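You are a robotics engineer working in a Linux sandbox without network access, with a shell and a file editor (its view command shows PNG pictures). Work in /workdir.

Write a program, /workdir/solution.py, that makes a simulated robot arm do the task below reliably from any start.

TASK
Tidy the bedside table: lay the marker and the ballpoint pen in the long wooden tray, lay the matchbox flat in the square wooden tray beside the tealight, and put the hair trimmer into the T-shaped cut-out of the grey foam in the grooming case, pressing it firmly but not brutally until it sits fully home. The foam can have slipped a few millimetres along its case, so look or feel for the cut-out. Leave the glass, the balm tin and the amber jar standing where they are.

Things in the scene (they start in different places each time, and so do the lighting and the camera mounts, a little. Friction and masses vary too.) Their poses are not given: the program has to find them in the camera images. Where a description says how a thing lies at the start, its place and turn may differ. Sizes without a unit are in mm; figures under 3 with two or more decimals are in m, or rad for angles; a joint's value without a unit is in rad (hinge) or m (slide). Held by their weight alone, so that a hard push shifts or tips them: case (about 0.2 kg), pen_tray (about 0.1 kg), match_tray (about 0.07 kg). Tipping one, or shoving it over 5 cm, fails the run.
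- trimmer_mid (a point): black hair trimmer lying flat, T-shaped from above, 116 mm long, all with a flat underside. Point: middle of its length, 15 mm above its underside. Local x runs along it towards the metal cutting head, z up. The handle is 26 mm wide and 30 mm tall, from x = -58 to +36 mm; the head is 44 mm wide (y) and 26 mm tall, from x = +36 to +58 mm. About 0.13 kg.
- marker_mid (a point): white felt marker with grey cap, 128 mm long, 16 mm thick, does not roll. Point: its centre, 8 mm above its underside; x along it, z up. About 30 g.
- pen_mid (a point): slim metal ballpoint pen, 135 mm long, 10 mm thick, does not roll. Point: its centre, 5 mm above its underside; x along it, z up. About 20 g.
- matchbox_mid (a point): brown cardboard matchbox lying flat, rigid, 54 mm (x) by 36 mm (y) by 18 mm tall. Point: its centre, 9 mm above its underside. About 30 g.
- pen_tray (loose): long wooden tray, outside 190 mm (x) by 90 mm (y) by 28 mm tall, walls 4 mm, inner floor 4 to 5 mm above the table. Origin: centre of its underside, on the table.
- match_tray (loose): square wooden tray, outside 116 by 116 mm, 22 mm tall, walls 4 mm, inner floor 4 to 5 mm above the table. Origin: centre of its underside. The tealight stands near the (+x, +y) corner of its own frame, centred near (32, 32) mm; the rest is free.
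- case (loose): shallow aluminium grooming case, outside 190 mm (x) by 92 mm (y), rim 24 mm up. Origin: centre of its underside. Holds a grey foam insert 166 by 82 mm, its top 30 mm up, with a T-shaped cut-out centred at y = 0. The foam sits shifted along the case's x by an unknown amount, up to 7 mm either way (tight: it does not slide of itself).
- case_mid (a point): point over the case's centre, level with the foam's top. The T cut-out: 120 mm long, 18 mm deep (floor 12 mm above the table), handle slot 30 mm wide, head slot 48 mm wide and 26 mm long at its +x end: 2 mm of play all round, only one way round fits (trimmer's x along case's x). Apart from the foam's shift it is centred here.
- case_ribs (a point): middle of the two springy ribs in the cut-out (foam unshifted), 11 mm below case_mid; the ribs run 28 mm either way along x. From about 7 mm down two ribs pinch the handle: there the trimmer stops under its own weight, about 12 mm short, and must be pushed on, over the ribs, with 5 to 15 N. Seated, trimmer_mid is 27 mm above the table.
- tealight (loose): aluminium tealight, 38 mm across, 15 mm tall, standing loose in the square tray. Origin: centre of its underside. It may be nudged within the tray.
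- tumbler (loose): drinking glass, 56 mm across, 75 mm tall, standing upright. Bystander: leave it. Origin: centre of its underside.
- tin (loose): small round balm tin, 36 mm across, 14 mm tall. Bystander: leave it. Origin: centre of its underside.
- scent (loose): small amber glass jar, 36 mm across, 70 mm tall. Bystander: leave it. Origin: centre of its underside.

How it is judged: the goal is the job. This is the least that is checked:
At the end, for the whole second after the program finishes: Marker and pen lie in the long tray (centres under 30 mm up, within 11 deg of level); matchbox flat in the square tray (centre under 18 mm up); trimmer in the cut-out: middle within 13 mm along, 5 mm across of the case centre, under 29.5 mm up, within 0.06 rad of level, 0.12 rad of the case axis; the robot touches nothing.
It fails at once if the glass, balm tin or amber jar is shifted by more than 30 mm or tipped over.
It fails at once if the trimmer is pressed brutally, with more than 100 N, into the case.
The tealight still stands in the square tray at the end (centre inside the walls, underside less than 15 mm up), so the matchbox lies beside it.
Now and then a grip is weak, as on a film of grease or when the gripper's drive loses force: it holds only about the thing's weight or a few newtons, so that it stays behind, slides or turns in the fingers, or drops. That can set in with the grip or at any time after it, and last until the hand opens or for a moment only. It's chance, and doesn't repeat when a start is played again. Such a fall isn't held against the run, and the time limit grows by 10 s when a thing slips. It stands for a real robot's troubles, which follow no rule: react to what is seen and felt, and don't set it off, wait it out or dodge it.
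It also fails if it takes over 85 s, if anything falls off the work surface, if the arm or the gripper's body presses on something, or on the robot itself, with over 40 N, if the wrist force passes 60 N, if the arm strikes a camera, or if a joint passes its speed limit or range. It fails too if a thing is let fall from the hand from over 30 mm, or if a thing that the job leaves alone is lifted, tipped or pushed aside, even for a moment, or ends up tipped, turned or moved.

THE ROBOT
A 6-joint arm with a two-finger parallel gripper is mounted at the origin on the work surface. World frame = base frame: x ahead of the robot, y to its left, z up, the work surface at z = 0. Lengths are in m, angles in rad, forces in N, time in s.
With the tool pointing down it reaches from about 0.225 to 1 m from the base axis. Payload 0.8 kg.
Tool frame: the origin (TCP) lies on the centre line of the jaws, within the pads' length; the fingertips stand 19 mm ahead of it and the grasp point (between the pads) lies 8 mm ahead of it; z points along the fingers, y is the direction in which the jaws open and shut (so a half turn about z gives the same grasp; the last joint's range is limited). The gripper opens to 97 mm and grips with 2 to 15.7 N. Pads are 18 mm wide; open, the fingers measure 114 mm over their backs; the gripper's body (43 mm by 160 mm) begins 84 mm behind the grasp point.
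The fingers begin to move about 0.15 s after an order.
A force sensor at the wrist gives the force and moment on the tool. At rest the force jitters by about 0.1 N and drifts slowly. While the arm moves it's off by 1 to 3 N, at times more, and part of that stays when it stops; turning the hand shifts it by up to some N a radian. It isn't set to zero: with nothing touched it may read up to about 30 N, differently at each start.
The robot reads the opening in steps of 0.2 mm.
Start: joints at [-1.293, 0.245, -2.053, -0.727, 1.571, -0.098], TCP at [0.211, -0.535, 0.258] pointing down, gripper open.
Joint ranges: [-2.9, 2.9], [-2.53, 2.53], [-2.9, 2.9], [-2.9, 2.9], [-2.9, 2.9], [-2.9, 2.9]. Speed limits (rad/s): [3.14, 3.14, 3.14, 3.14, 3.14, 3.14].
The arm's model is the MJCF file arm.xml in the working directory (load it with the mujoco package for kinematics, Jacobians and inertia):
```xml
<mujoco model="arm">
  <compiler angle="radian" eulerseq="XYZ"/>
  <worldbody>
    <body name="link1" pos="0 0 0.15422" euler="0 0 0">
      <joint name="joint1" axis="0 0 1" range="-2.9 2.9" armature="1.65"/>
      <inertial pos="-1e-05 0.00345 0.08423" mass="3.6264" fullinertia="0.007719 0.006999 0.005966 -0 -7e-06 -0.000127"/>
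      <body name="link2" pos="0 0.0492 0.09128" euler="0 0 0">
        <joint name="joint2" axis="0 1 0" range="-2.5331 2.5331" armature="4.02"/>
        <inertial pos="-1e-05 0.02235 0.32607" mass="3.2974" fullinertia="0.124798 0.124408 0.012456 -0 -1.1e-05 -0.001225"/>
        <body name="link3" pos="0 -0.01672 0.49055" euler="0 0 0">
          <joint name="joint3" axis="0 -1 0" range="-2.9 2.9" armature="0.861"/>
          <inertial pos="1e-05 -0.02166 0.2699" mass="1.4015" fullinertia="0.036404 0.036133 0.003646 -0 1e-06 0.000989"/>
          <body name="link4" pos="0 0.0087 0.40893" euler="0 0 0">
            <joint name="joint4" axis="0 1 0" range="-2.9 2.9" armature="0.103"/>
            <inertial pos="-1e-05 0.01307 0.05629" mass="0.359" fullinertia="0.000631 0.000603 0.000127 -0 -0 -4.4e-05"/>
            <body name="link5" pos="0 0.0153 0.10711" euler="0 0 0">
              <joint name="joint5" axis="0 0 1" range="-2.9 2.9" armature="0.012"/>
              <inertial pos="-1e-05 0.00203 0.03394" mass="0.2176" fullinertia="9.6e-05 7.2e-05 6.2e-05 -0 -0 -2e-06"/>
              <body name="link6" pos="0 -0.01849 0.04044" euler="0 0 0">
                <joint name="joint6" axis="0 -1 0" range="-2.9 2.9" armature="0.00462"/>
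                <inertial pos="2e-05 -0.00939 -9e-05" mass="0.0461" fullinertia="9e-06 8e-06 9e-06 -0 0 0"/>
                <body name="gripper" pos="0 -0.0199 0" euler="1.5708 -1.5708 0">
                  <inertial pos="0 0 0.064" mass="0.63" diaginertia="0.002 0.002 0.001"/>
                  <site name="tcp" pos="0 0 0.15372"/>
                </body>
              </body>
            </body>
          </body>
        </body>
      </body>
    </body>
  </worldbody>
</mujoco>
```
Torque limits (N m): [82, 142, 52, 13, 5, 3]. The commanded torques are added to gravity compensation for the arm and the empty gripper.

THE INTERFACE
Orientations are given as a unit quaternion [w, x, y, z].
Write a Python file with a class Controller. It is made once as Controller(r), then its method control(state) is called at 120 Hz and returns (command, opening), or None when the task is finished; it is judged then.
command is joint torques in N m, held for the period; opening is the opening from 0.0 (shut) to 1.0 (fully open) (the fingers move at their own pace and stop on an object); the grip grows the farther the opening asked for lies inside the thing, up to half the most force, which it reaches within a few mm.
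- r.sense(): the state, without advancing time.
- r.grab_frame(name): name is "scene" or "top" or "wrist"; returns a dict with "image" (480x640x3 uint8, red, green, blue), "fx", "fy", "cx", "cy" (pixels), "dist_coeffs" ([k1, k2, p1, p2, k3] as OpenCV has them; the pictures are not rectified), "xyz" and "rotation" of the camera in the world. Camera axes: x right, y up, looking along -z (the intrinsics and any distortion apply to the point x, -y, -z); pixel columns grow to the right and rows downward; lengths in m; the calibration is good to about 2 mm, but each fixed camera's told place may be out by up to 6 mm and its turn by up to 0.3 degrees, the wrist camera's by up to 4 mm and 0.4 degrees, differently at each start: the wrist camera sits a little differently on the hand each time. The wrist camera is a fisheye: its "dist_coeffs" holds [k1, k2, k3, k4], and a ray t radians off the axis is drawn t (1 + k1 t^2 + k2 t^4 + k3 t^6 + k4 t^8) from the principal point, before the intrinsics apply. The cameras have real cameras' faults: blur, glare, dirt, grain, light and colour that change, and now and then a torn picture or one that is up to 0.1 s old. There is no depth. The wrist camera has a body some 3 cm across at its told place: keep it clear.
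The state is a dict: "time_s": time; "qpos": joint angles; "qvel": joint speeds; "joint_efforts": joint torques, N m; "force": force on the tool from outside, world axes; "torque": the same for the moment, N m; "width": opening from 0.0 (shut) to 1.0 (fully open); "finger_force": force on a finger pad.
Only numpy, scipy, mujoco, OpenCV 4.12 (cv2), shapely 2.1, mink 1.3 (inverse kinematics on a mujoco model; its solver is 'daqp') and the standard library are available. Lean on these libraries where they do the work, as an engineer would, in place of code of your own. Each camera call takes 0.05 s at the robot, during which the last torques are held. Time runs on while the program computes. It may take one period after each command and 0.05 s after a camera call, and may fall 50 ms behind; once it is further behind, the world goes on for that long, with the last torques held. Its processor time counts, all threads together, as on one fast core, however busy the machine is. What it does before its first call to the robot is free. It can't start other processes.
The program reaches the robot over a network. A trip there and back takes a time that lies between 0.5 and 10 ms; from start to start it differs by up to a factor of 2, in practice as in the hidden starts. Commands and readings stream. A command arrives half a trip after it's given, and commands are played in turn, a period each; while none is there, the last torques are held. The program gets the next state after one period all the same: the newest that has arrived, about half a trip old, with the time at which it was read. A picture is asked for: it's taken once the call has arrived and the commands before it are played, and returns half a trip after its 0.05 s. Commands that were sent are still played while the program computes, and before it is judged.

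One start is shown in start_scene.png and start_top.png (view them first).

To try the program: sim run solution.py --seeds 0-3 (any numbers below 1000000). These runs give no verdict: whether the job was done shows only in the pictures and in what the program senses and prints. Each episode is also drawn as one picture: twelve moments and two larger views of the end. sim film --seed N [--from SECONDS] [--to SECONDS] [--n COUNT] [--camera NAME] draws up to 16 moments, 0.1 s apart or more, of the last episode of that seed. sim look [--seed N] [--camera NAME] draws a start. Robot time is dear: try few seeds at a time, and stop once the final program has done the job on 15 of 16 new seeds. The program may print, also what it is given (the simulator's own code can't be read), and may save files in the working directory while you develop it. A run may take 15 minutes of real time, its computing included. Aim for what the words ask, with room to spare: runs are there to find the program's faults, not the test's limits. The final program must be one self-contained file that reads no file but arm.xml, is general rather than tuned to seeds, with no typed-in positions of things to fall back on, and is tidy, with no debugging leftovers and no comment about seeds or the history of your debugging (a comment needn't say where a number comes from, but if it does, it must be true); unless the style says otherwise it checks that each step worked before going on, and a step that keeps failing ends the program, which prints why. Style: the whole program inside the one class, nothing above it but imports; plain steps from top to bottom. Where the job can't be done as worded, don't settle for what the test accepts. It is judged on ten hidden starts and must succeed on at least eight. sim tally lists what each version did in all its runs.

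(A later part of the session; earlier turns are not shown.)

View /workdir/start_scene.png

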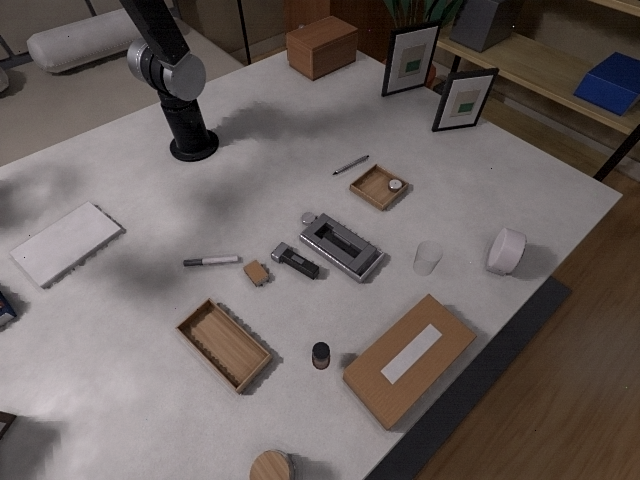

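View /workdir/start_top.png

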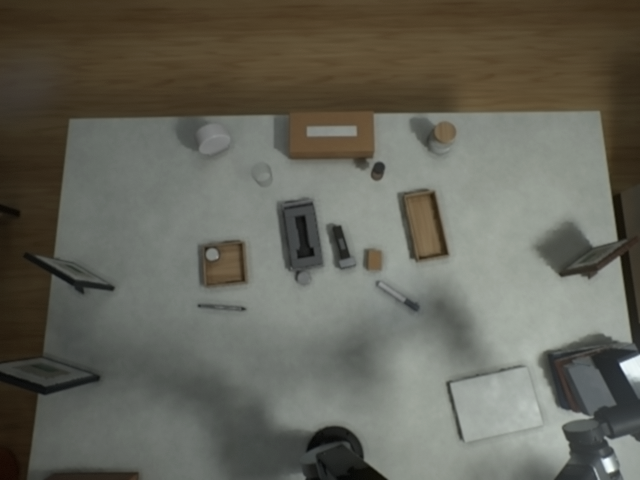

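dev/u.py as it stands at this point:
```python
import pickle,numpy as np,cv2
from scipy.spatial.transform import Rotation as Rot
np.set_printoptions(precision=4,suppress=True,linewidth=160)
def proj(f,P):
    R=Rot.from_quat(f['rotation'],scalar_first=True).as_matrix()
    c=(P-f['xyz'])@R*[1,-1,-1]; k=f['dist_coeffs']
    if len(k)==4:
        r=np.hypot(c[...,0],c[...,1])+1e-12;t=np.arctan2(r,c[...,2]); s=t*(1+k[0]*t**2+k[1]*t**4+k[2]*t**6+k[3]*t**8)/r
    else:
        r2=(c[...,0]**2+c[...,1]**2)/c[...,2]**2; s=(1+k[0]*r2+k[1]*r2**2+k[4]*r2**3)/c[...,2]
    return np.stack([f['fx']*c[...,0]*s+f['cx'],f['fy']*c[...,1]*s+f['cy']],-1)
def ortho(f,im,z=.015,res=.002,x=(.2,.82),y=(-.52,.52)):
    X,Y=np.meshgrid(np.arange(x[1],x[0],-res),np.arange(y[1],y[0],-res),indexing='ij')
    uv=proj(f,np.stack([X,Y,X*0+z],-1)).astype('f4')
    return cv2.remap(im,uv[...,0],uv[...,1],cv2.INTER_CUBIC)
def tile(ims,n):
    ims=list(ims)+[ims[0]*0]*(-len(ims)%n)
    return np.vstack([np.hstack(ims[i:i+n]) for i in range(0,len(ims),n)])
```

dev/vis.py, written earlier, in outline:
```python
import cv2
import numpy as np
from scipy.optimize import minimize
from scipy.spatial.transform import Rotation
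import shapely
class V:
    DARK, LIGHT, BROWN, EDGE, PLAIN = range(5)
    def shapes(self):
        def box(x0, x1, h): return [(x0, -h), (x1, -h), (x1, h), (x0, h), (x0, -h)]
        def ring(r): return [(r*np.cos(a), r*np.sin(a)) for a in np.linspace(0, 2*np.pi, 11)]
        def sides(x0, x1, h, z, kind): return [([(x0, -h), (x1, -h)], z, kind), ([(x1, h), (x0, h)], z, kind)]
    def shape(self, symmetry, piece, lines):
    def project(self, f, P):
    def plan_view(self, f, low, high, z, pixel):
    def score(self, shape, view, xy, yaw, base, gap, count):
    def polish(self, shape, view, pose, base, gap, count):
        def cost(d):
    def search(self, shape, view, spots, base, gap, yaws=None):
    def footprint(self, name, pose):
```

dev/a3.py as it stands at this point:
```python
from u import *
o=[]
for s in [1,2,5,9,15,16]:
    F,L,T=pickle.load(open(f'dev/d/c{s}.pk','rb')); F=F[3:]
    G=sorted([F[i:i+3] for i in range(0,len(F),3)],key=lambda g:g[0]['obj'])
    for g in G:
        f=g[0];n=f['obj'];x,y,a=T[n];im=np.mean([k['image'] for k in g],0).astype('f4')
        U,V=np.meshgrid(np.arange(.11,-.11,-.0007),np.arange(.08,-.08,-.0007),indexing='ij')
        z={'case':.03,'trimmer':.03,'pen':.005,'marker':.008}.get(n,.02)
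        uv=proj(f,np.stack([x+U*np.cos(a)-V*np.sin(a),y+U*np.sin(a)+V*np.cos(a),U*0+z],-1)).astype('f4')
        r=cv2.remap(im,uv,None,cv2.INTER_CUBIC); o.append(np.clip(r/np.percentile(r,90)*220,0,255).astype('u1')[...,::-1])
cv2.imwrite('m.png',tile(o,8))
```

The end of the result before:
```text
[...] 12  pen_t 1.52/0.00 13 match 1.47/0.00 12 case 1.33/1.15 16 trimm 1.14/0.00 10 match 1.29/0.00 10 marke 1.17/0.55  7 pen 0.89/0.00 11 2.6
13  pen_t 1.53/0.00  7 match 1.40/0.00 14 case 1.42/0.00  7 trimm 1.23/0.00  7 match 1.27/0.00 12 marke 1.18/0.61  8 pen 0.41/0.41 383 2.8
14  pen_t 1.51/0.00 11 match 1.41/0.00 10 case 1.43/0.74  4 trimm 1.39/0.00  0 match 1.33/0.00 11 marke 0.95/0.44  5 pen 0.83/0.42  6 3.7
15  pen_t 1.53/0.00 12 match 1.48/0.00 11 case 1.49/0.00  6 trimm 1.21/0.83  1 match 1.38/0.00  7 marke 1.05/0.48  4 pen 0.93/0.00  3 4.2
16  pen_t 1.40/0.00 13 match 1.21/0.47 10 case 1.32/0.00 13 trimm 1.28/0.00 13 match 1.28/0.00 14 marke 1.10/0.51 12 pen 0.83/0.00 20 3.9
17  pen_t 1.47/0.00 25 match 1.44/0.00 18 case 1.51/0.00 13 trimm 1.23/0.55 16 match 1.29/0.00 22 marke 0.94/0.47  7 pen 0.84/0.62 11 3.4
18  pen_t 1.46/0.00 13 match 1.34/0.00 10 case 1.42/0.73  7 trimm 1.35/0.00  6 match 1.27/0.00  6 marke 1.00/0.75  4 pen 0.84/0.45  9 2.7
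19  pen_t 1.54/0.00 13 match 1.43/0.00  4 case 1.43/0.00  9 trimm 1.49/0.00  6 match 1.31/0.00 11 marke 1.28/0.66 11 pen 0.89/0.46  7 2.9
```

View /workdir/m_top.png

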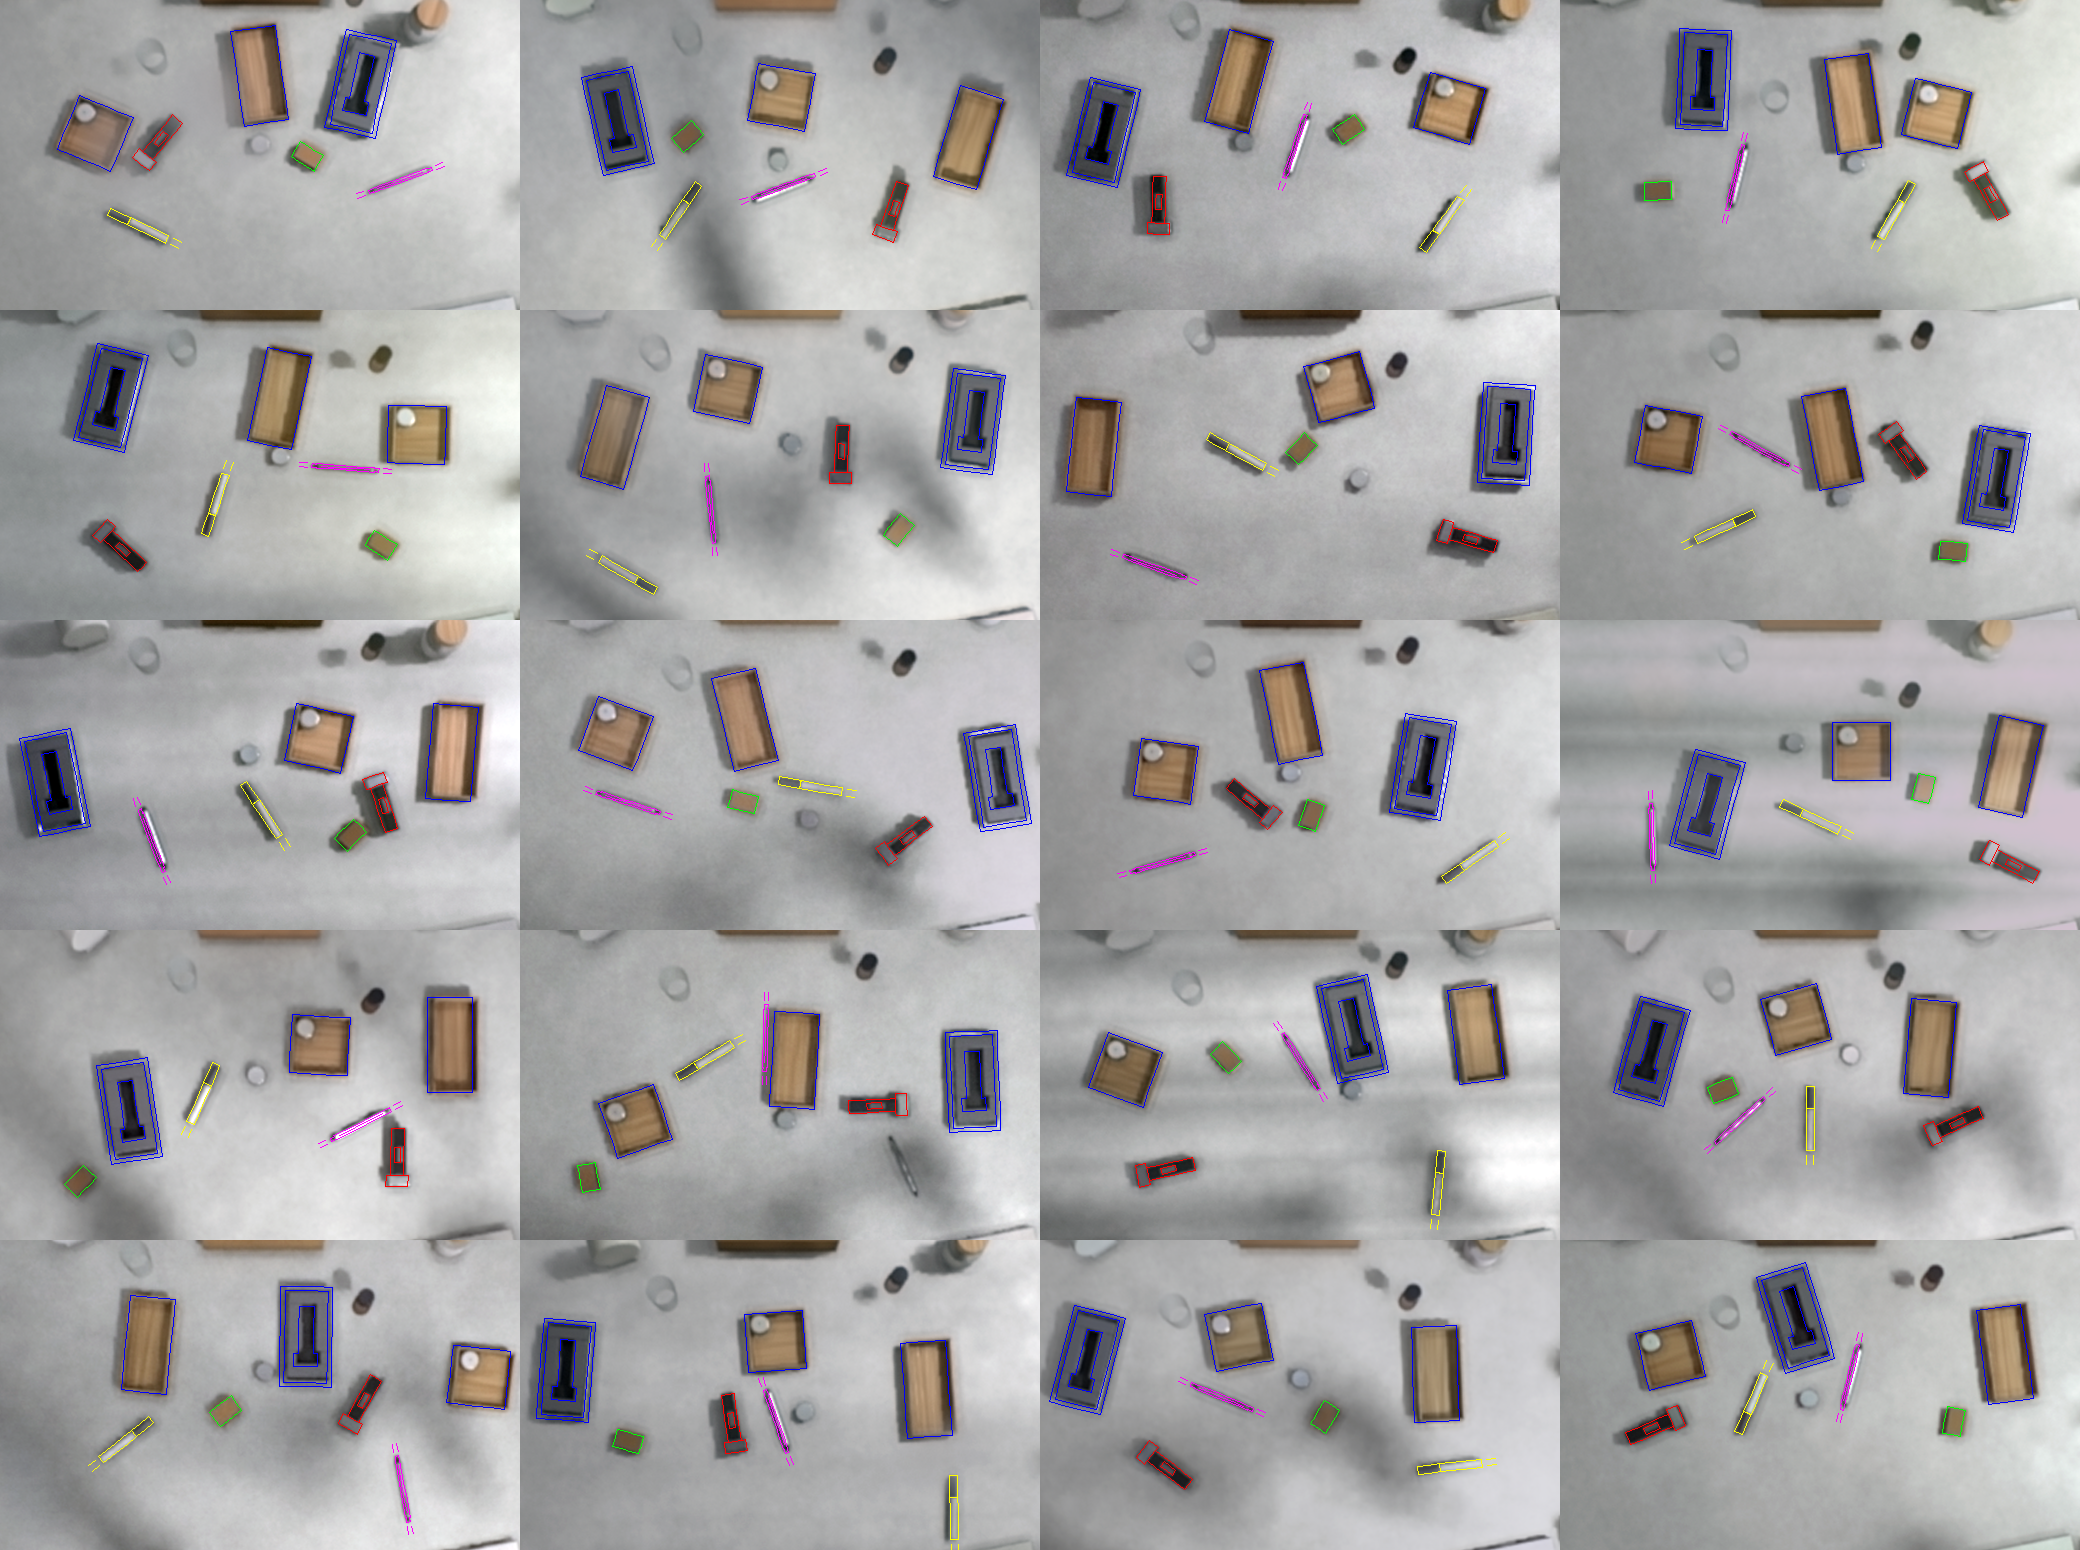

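```bash
cd /workdir; sed -i 's/-size\/2))/-size\/2), nan=-.05)/' dev/vis.py; cat > dev/t2.py <<'E'
from u import *
import vis,time,shapely
cv2.setNumThreads(1)
v=vis.V();v.S=v.shapes();o=[]
for s in [1,2,5,9,15,16]:
    F,L,T=pickle.load(open(f'dev/d/c{s}.pk','rb')); F=F[3:]
    G=sorted([F[i:i+3] for i in range(0,len(F),3)],key=lambda g:g[0]['obj'])
    for g in G:
        t=time.time();f=dict(g[0],image=np.median([k['image'] for k in g],0).astype('f4'));n=f['obj'];c=T[n][:2];a=T[n][2]
        n='slot' if n=='case' else n;sh=v.S[n]
        w=v.plan_view(f,c-.15,c+.15,sh['height'],.001);xy=w['xy'][::3,::3].reshape(-1,2);xy=xy[np.linalg.norm(xy-c,axis=1)<.035]
        R=v.search(sh,w,xy,0,.003);sc,b=R[0];s2,b2=v.polish(sh,w,b,0,.0015,8)
        sec=max([0]+[r[0] for r in R if np.hypot(*(r[1]-b)[:2])>.005 or np.cos(sh['symmetry']*(r[1][2]-b[2]))<0])
        hs=np.arange(-.012,.0121,.002);H=[v.polish(sh,w,b2,h,.0015,8) for h in hs];k=np.argmax([h[0] for h in H])
        print(s,f'{n:10s} {sc:.2f}/{sec:.2f} fine {s2:.2f}',(b2*1000).round(1),((b2-b)*1000).round(1),'h',round(hs[k]*1000),((H[k][1]-b2)*1000).round(1),'%.2f'%(time.time()-t))
        b=b2;U,V=np.meshgrid(np.arange(.11,-.11,-.0007),np.arange(.08,-.08,-.0007),indexing='ij');x,y,a=b
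        uv=proj(f,np.stack([x+U*np.cos(a)-V*np.sin(a),y+U*np.sin(a)+V*np.cos(a),U*0+sh['height']],-1)).astype('f4')
        r=cv2.remap(f['image'],uv,None,cv2.INTER_CUBIC); r=np.clip(r/np.percentile(r,90)*220,0,255).astype('u1')[...,::-1].copy()
        for e in sh['ends']: cv2.polylines(r,[(np.c_[.08-e[:,1],.11-e[:,0]]/.0007).round().astype(int)],True,(0,0,255))
        o.append(r)
cv2.imwrite('m.png',tile(o,8))
E
python dev/t2.py
```

View /workdir/m.png

```text
1 slot       0.85/0.64 fine 0.78 [ 584.5  321.4 3360.3] [0.6 0.7 1. ] h -10 [-1.9 -0.5 -0.7] 0.15
1 slot       0.85/0.59 fine 0.78 [ 582.8  316.6 3355.5] [ 0.8  0.2 -0.7] h -8 [-1.7 -0.7  1.5] 0.14
1 marker     0.59/0.37 fine 0.51 [ 405.7  195.2 5687. ] [-0.2 -0.  -7. ] h -4 [ 0.5 -0.2  0.4] 0.15
1 match_tray 0.82/0.48 fine 0.76 [ 629.1   -9.4 -172.4] [-0.5 -0.4 -1.8] h -2 [ 0.2 -0.   0.8] 0.12
1 matchbox   0.83/0.00 fine 0.79 [ 554.7  180.9 2286.7] [-0.1 -0.  -2.9] h 0 [0. 0. 0.] 0.11
1 pen        0.48/0.00 fine 0.41 [ 454.7  -10.2 1944. ] [-0.   0.8 23.7] h -12 [-0.7  3.1  2.1] 0.16
1 pen_tray   0.83/0.59 fine 0.76 [ 547.2 -388.8 2847.6] [-0.7 -0.9 -3.1] h -2 [ 0.3 -0.   1.1] 0.12
1 trimmer    0.72/0.60 fine 0.66 [ 403.8 -233.5 2854.1] [ 0.1 -0.6 -1.1] h 2 [ 0.2 -0.1 -1. ] 0.14
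2 slot       0.79/0.51 fine 0.70 [ 545.1  388.9 2894.9] [-0.1  0.4  0.2] h -4 [-0.3  0.2  0.8] 0.14
2 slot       0.74/0.45 fine 0.65 [ 547.4  386.8 2893.9] [-0.   0.3  2.4] h -4 [-0.5  0.  -0.2] 0.14
2 marker     0.57/0.37 fine 0.49 [ 364.1 -283.8 2565.9] [-0.2 -0.3 23.3] h -10 [-1.5  0.7  0.1] 0.13
2 match_tray 0.76/0.51 fine 0.70 [ 598.5 -305.  1286.4] [ 0.   0.4 -1.2] h -2 [-0.2 -0.  -1. ] 0.12
2 matchbox   0.79/0.40 fine 0.75 [ 554.3  -99.3 2230.5] [-0.   0.   1.2] h -2 [0. 0. 0.] 0.11
2 pen        0.47/0.43 fine 0.38 [ 520.6    8.1 2825.6] [  1.6  -1.2 -11. ] h -6 [0.4 0.1 0.8] 0.15
2 pen_tray   0.79/0.58 fine 0.73 [ 652.5  118.3 2872.1] [0.2 0.1 3.4] h -2 [-0.1  0.   0.2] 0.14
2 trimmer    0.72/0.52 fine 0.64 [ 403.1  280.9 3178.7] [ 0.3 -0.6  1.5] h -2 [-0.2  0.1 -1.4] 0.15
5 slot       0.84/0.56 fine 0.74 [ 607.5 -390.8 3007.7] [ 0.1  0.2 -3.1] h -12 [-1.9  0.4  1.6] 0.14
5 slot       0.84/0.58 fine 0.75 [ 605.8 -386.2 3010.5] [ 0.7 -0.  -0.3] h -12 [-2.2  0.3  0.2] 0.14
5 marker     0.53/0.27 fine 0.44 [ 292.9  307.1 4174.5] [ 0.3 -0.2 -0.4] h -6 [-0.3 -0.1  0.9] 0.15
5 match_tray 0.80/0.44 fine 0.73 [ 667.3  100.6 1355.6] [-0.3 -0.1 -1.8] h -4 [ 0.3  0.2 -2.3] 0.12
5 matchbox   0.83/0.00 fine 0.79 [ 384.1 -242.5 -657.4] [0.1 0.2 8.5] h -4 [ 0.1  0.1 -0.5] 0.12
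5 pen        0.49/0.00 fine 0.40 [430.  141.7 107. ] [ 1.1 -0.1  5.7] h 2 [-0.3 -0.1  1.8] 0.15
5 pen_tray   0.80/0.56 fine 0.70 [ 570.2  332.7 2867.2] [-0.2 -0.4 -0.7] h -6 [ 0.3  0.3 -1.6] 0.13
5 trimmer    0.78/0.59 fine 0.71 [ 538.7 -124.7 3090.7] [-0.5 -0.9 11.7] h -6 [-0.4  0.2  1.9] 0.14
9 slot       0.76/0.52 fine 0.67 [ 499.5 -441.1 3307.3] [ 0.3  0.8 -0.6] h -8 [-1.6 -0.3  1.1] 0.14
9 slot       0.77/0.51 fine 0.68 [ 497.2 -441.7 3309.1] [ 0.8  0.4 -0.1] h -8 [-1.6 -0.5 -1.2] 0.13
9 marker     0.47/0.26 fine 0.39 [ 484.2  -62.3 1389.6] [ 0.2 -0.4  2.4] h -12 [-0.4  0.9  0.1] 0.14
9 match_tray 0.72/0.47 fine 0.68 [ 587.4  326.7 1223.3] [-0.2  0.7  2.8] h 0 [-0.1  0.  -0.6] 0.13
9 matchbox   0.75/0.44 fine 0.70 [ 452.2   70.5 1313.9] [0.  0.1 6.4] h 0 [0. 0. 0.] 0.11
9 pen        0.34/0.27 fine 0.32 [ 449.1  305.  1240.6] [ -0.   -0.4 -15.2] h 12 [ 3.5  0.9 18.1] 0.16
9 pen_tray   0.75/0.54 fine 0.70 [616.1  64.6 251.5] [0.3 0.4 1.5] h 0 [0. 0. 0.] 0.13
9 trimmer    0.69/0.48 fine 0.62 [ 374.9 -254.7 2254.4] [  0.5  -1.9 -15.1] h -6 [ 0.1 -0.   6.7] 0.14
15 slot       0.83/0.57 fine 0.74 [ 581.7  335.7 2864.4] [ 0.3  0.2 -0.4] h -8 [-1.4  0.7  0.5] 0.14
15 slot       0.83/0.56 fine 0.75 [ 576.   334.3 2866.3] [0.3 0.1 1.9] h -4 [-1.   0.2  0.9] 0.14
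15 marker     0.57/0.30 fine 0.48 [444.6  22.6 -20.5] [  0.2  -0.4 -18.5] h 2 [-0.1 -0.1  1.4] 0.15
15 match_tray 0.79/0.39 fine 0.71 [647.1  44.1 273.5] [-0.  -0.5 -2. ] h 0 [0. 0. 0.] 0.11
15 matchbox   0.81/0.00 fine 0.76 [ 506.   192.5 1951. ] [ 0.1 -0.   2.2] h 0 [ 0.1  0.  -1.5] 0.14
15 pen        0.50/0.45 fine 0.45 [ 444.9  168.1 2325. ] [-0.1 -0.5 -5.2] h -4 [ 0.5 -0.3  0.5] 0.19
15 pen_tray   0.79/0.52 fine 0.73 [ 586.9 -223.9 3046.5] [ 0.1 -0.  -8.1] h 0 [0.1 0.1 0.5] 0.16
15 trimmer    0.69/0.50 fine 0.63 [ 435.4 -269.1 2024.9] [ -0.7  -0.7 -14.5] h 0 [0. 0. 0.] 0.16
16 slot       0.80/0.52 fine 0.69 [ 631.2  -90.6 3122.8] [ 0.2  0.7 -2.7] h -10 [-1.9  0.   0.9] 0.16
16 slot       0.80/0.57 fine 0.71 [ 631.4  -92.8 3130.3] [0.6 0.  2. ] h -6 [-1.6  0.2  0.2] 0.17
16 marker     0.57/0.38 fine 0.45 [ 425.8  276.2 5442.4] [ -0.1  -0.5 -17.5] h 0 [0. 0. 0.] 0.17
16 match_tray 0.78/0.50 fine 0.72 [ 548.6 -436.8 1453.2] [-0.2  0.1 -0.9] h 0 [0. 0. 0.] 0.13
16 matchbox   0.81/0.00 fine 0.77 [ 481.8   76.9 2242.8] [0.1 0.2 9.8] h 2 [-0.1 -0.2 -0.4] 0.15
16 pen        0.37/0.26 fine 0.31 [ 324.5 -283.6  175.5] [ 0.3  0.7 -2.8] h -2 [ 0.1  0.1 -0.4] 0.21
16 pen_tray   0.79/0.57 fine 0.73 [ 611.8  230.4 -106.2] [ 0.3 -0.2  0.6] h 0 [-0.1 -0.   0.9] 0.18
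16 trimmer    0.74/0.55 fine 0.66 [ 495.  -195.7 2600.5] [-0.6 -1.  15.9] h 2 [ 0.1 -0.1 -0.9] 0.21
```

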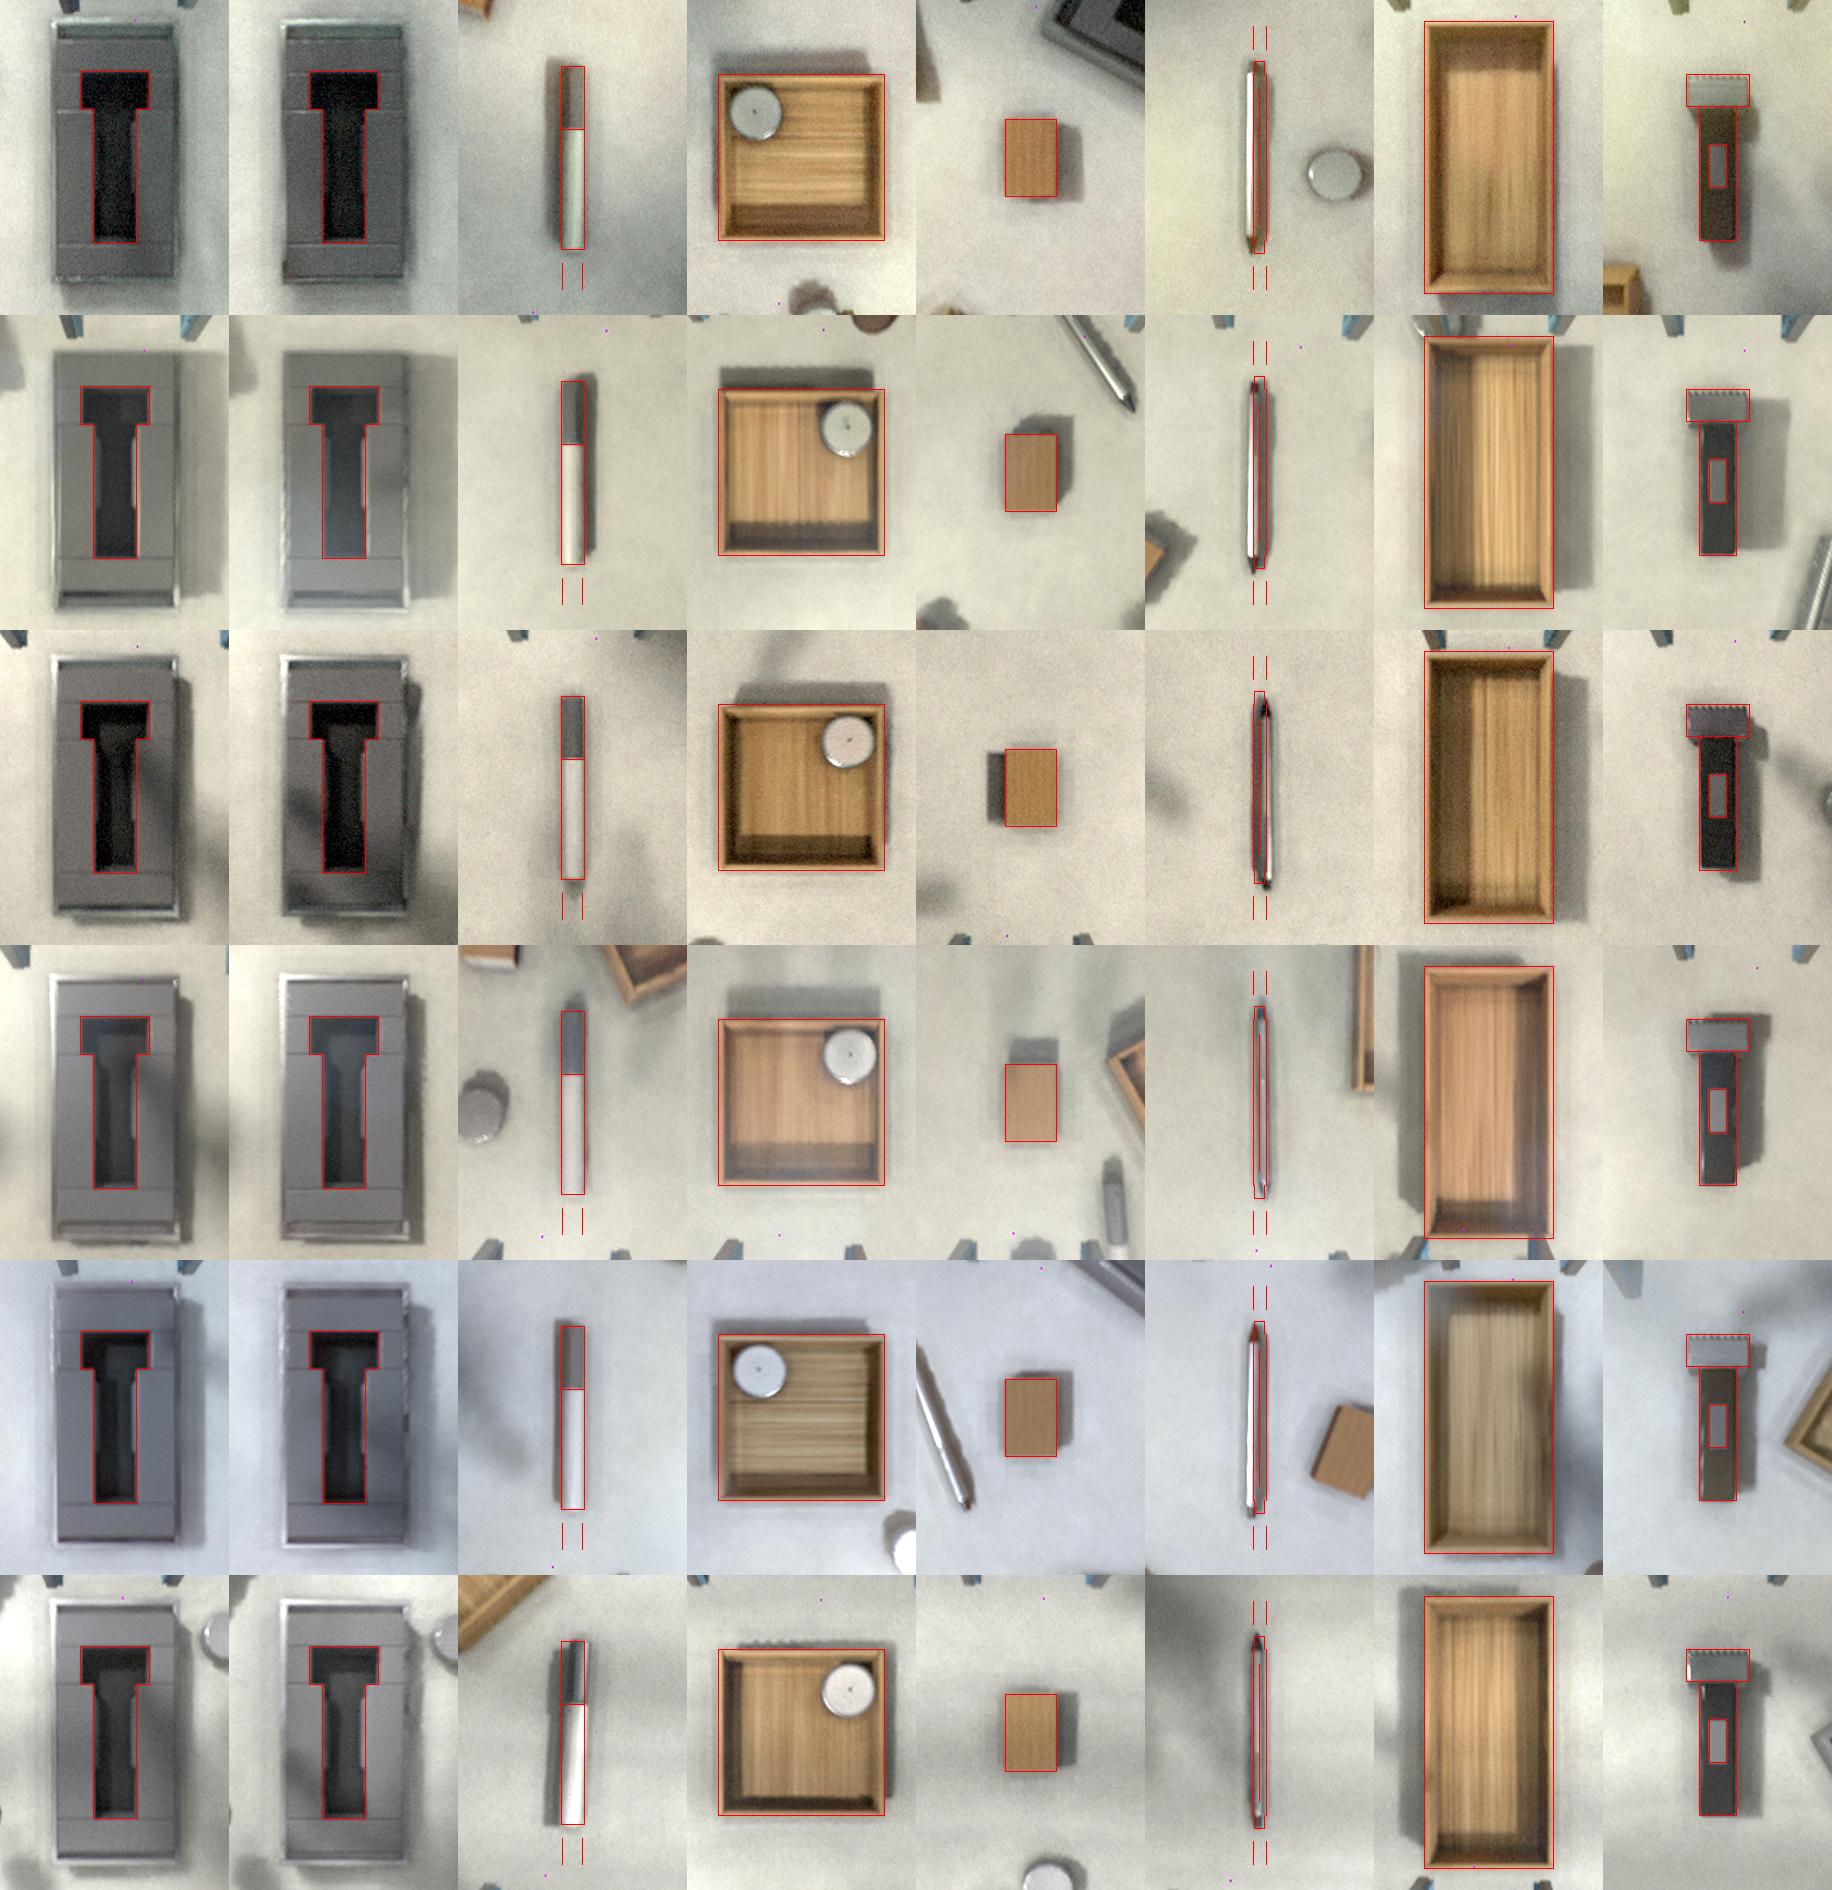

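```bash
cd /workdir; cat > dev/t3.py <<'E'
from u import *
import vis
v=vis.V();v.S=v.shapes();o=[]
for s in [1,2,5,9,15,16]:
    F,L,T=pickle.load(open(f'dev/d/c{s}.pk','rb')); F=F[3:]
    G=sorted([F[i:i+3] for i in range(0,len(F),3)],key=lambda g:g[0]['obj'])
    for g in G:
        f=dict(g[0],image=np.mean([k['image'] for k in g],0).astype('f4'));n=f['obj'];c=T[n][:2]
        if n not in('case','trimmer'):continue
        n='slot' if n=='case' else n;sh=v.S[n]
        w=v.plan_view(f,c-.15,c+.15,sh['height'],.001);xy=w['xy'][::3,::3].reshape(-1,2);xy=xy[np.linalg.norm(xy-c,axis=1)<.035]
        b=v.search(sh,w,xy,0,.003)[0][1];x,y,a=v.polish(sh,w,b,0,.0015,8)[1]
        V,U=np.meshgrid(np.arange(.03,-.03,-.00025),np.arange(-.075,.075,.00025),indexing='ij')
        uv=proj(f,np.stack([x+U*np.cos(a)-V*np.sin(a),y+U*np.sin(a)+V*np.cos(a),U*0+.03],-1)).astype('f4')
        r=cv2.remap(f['image'].mean(2),uv,None,cv2.INTER_CUBIC);r=np.clip((r-np.percentile(r,1))/(np.percentile(r,95)-np.percentile(r,1))*220,0,255)
        p=r[104:136].mean(0);q=np.r_[r[36:56],r[184:204]].mean(0);im=cv2.cvtColor(r.astype('u1'),8)
        for k in ([-60,34,60] if n=='slot' else [-58,-21,9,36,58]): cv2.line(im,(300+4*k,0),(300+4*k,240),(0,0,255))
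        cv2.polylines(im,[np.c_[np.arange(600),240-p*.9].astype(int)],False,(0,255,0));cv2.polylines(im,[np.c_[np.arange(600),240-q*.9].astype(int)],False,(255,128,0));o.append(im)
cv2.imwrite('m.png',tile(o,3))
E
python dev/t3.py
```

View /workdir/m.png

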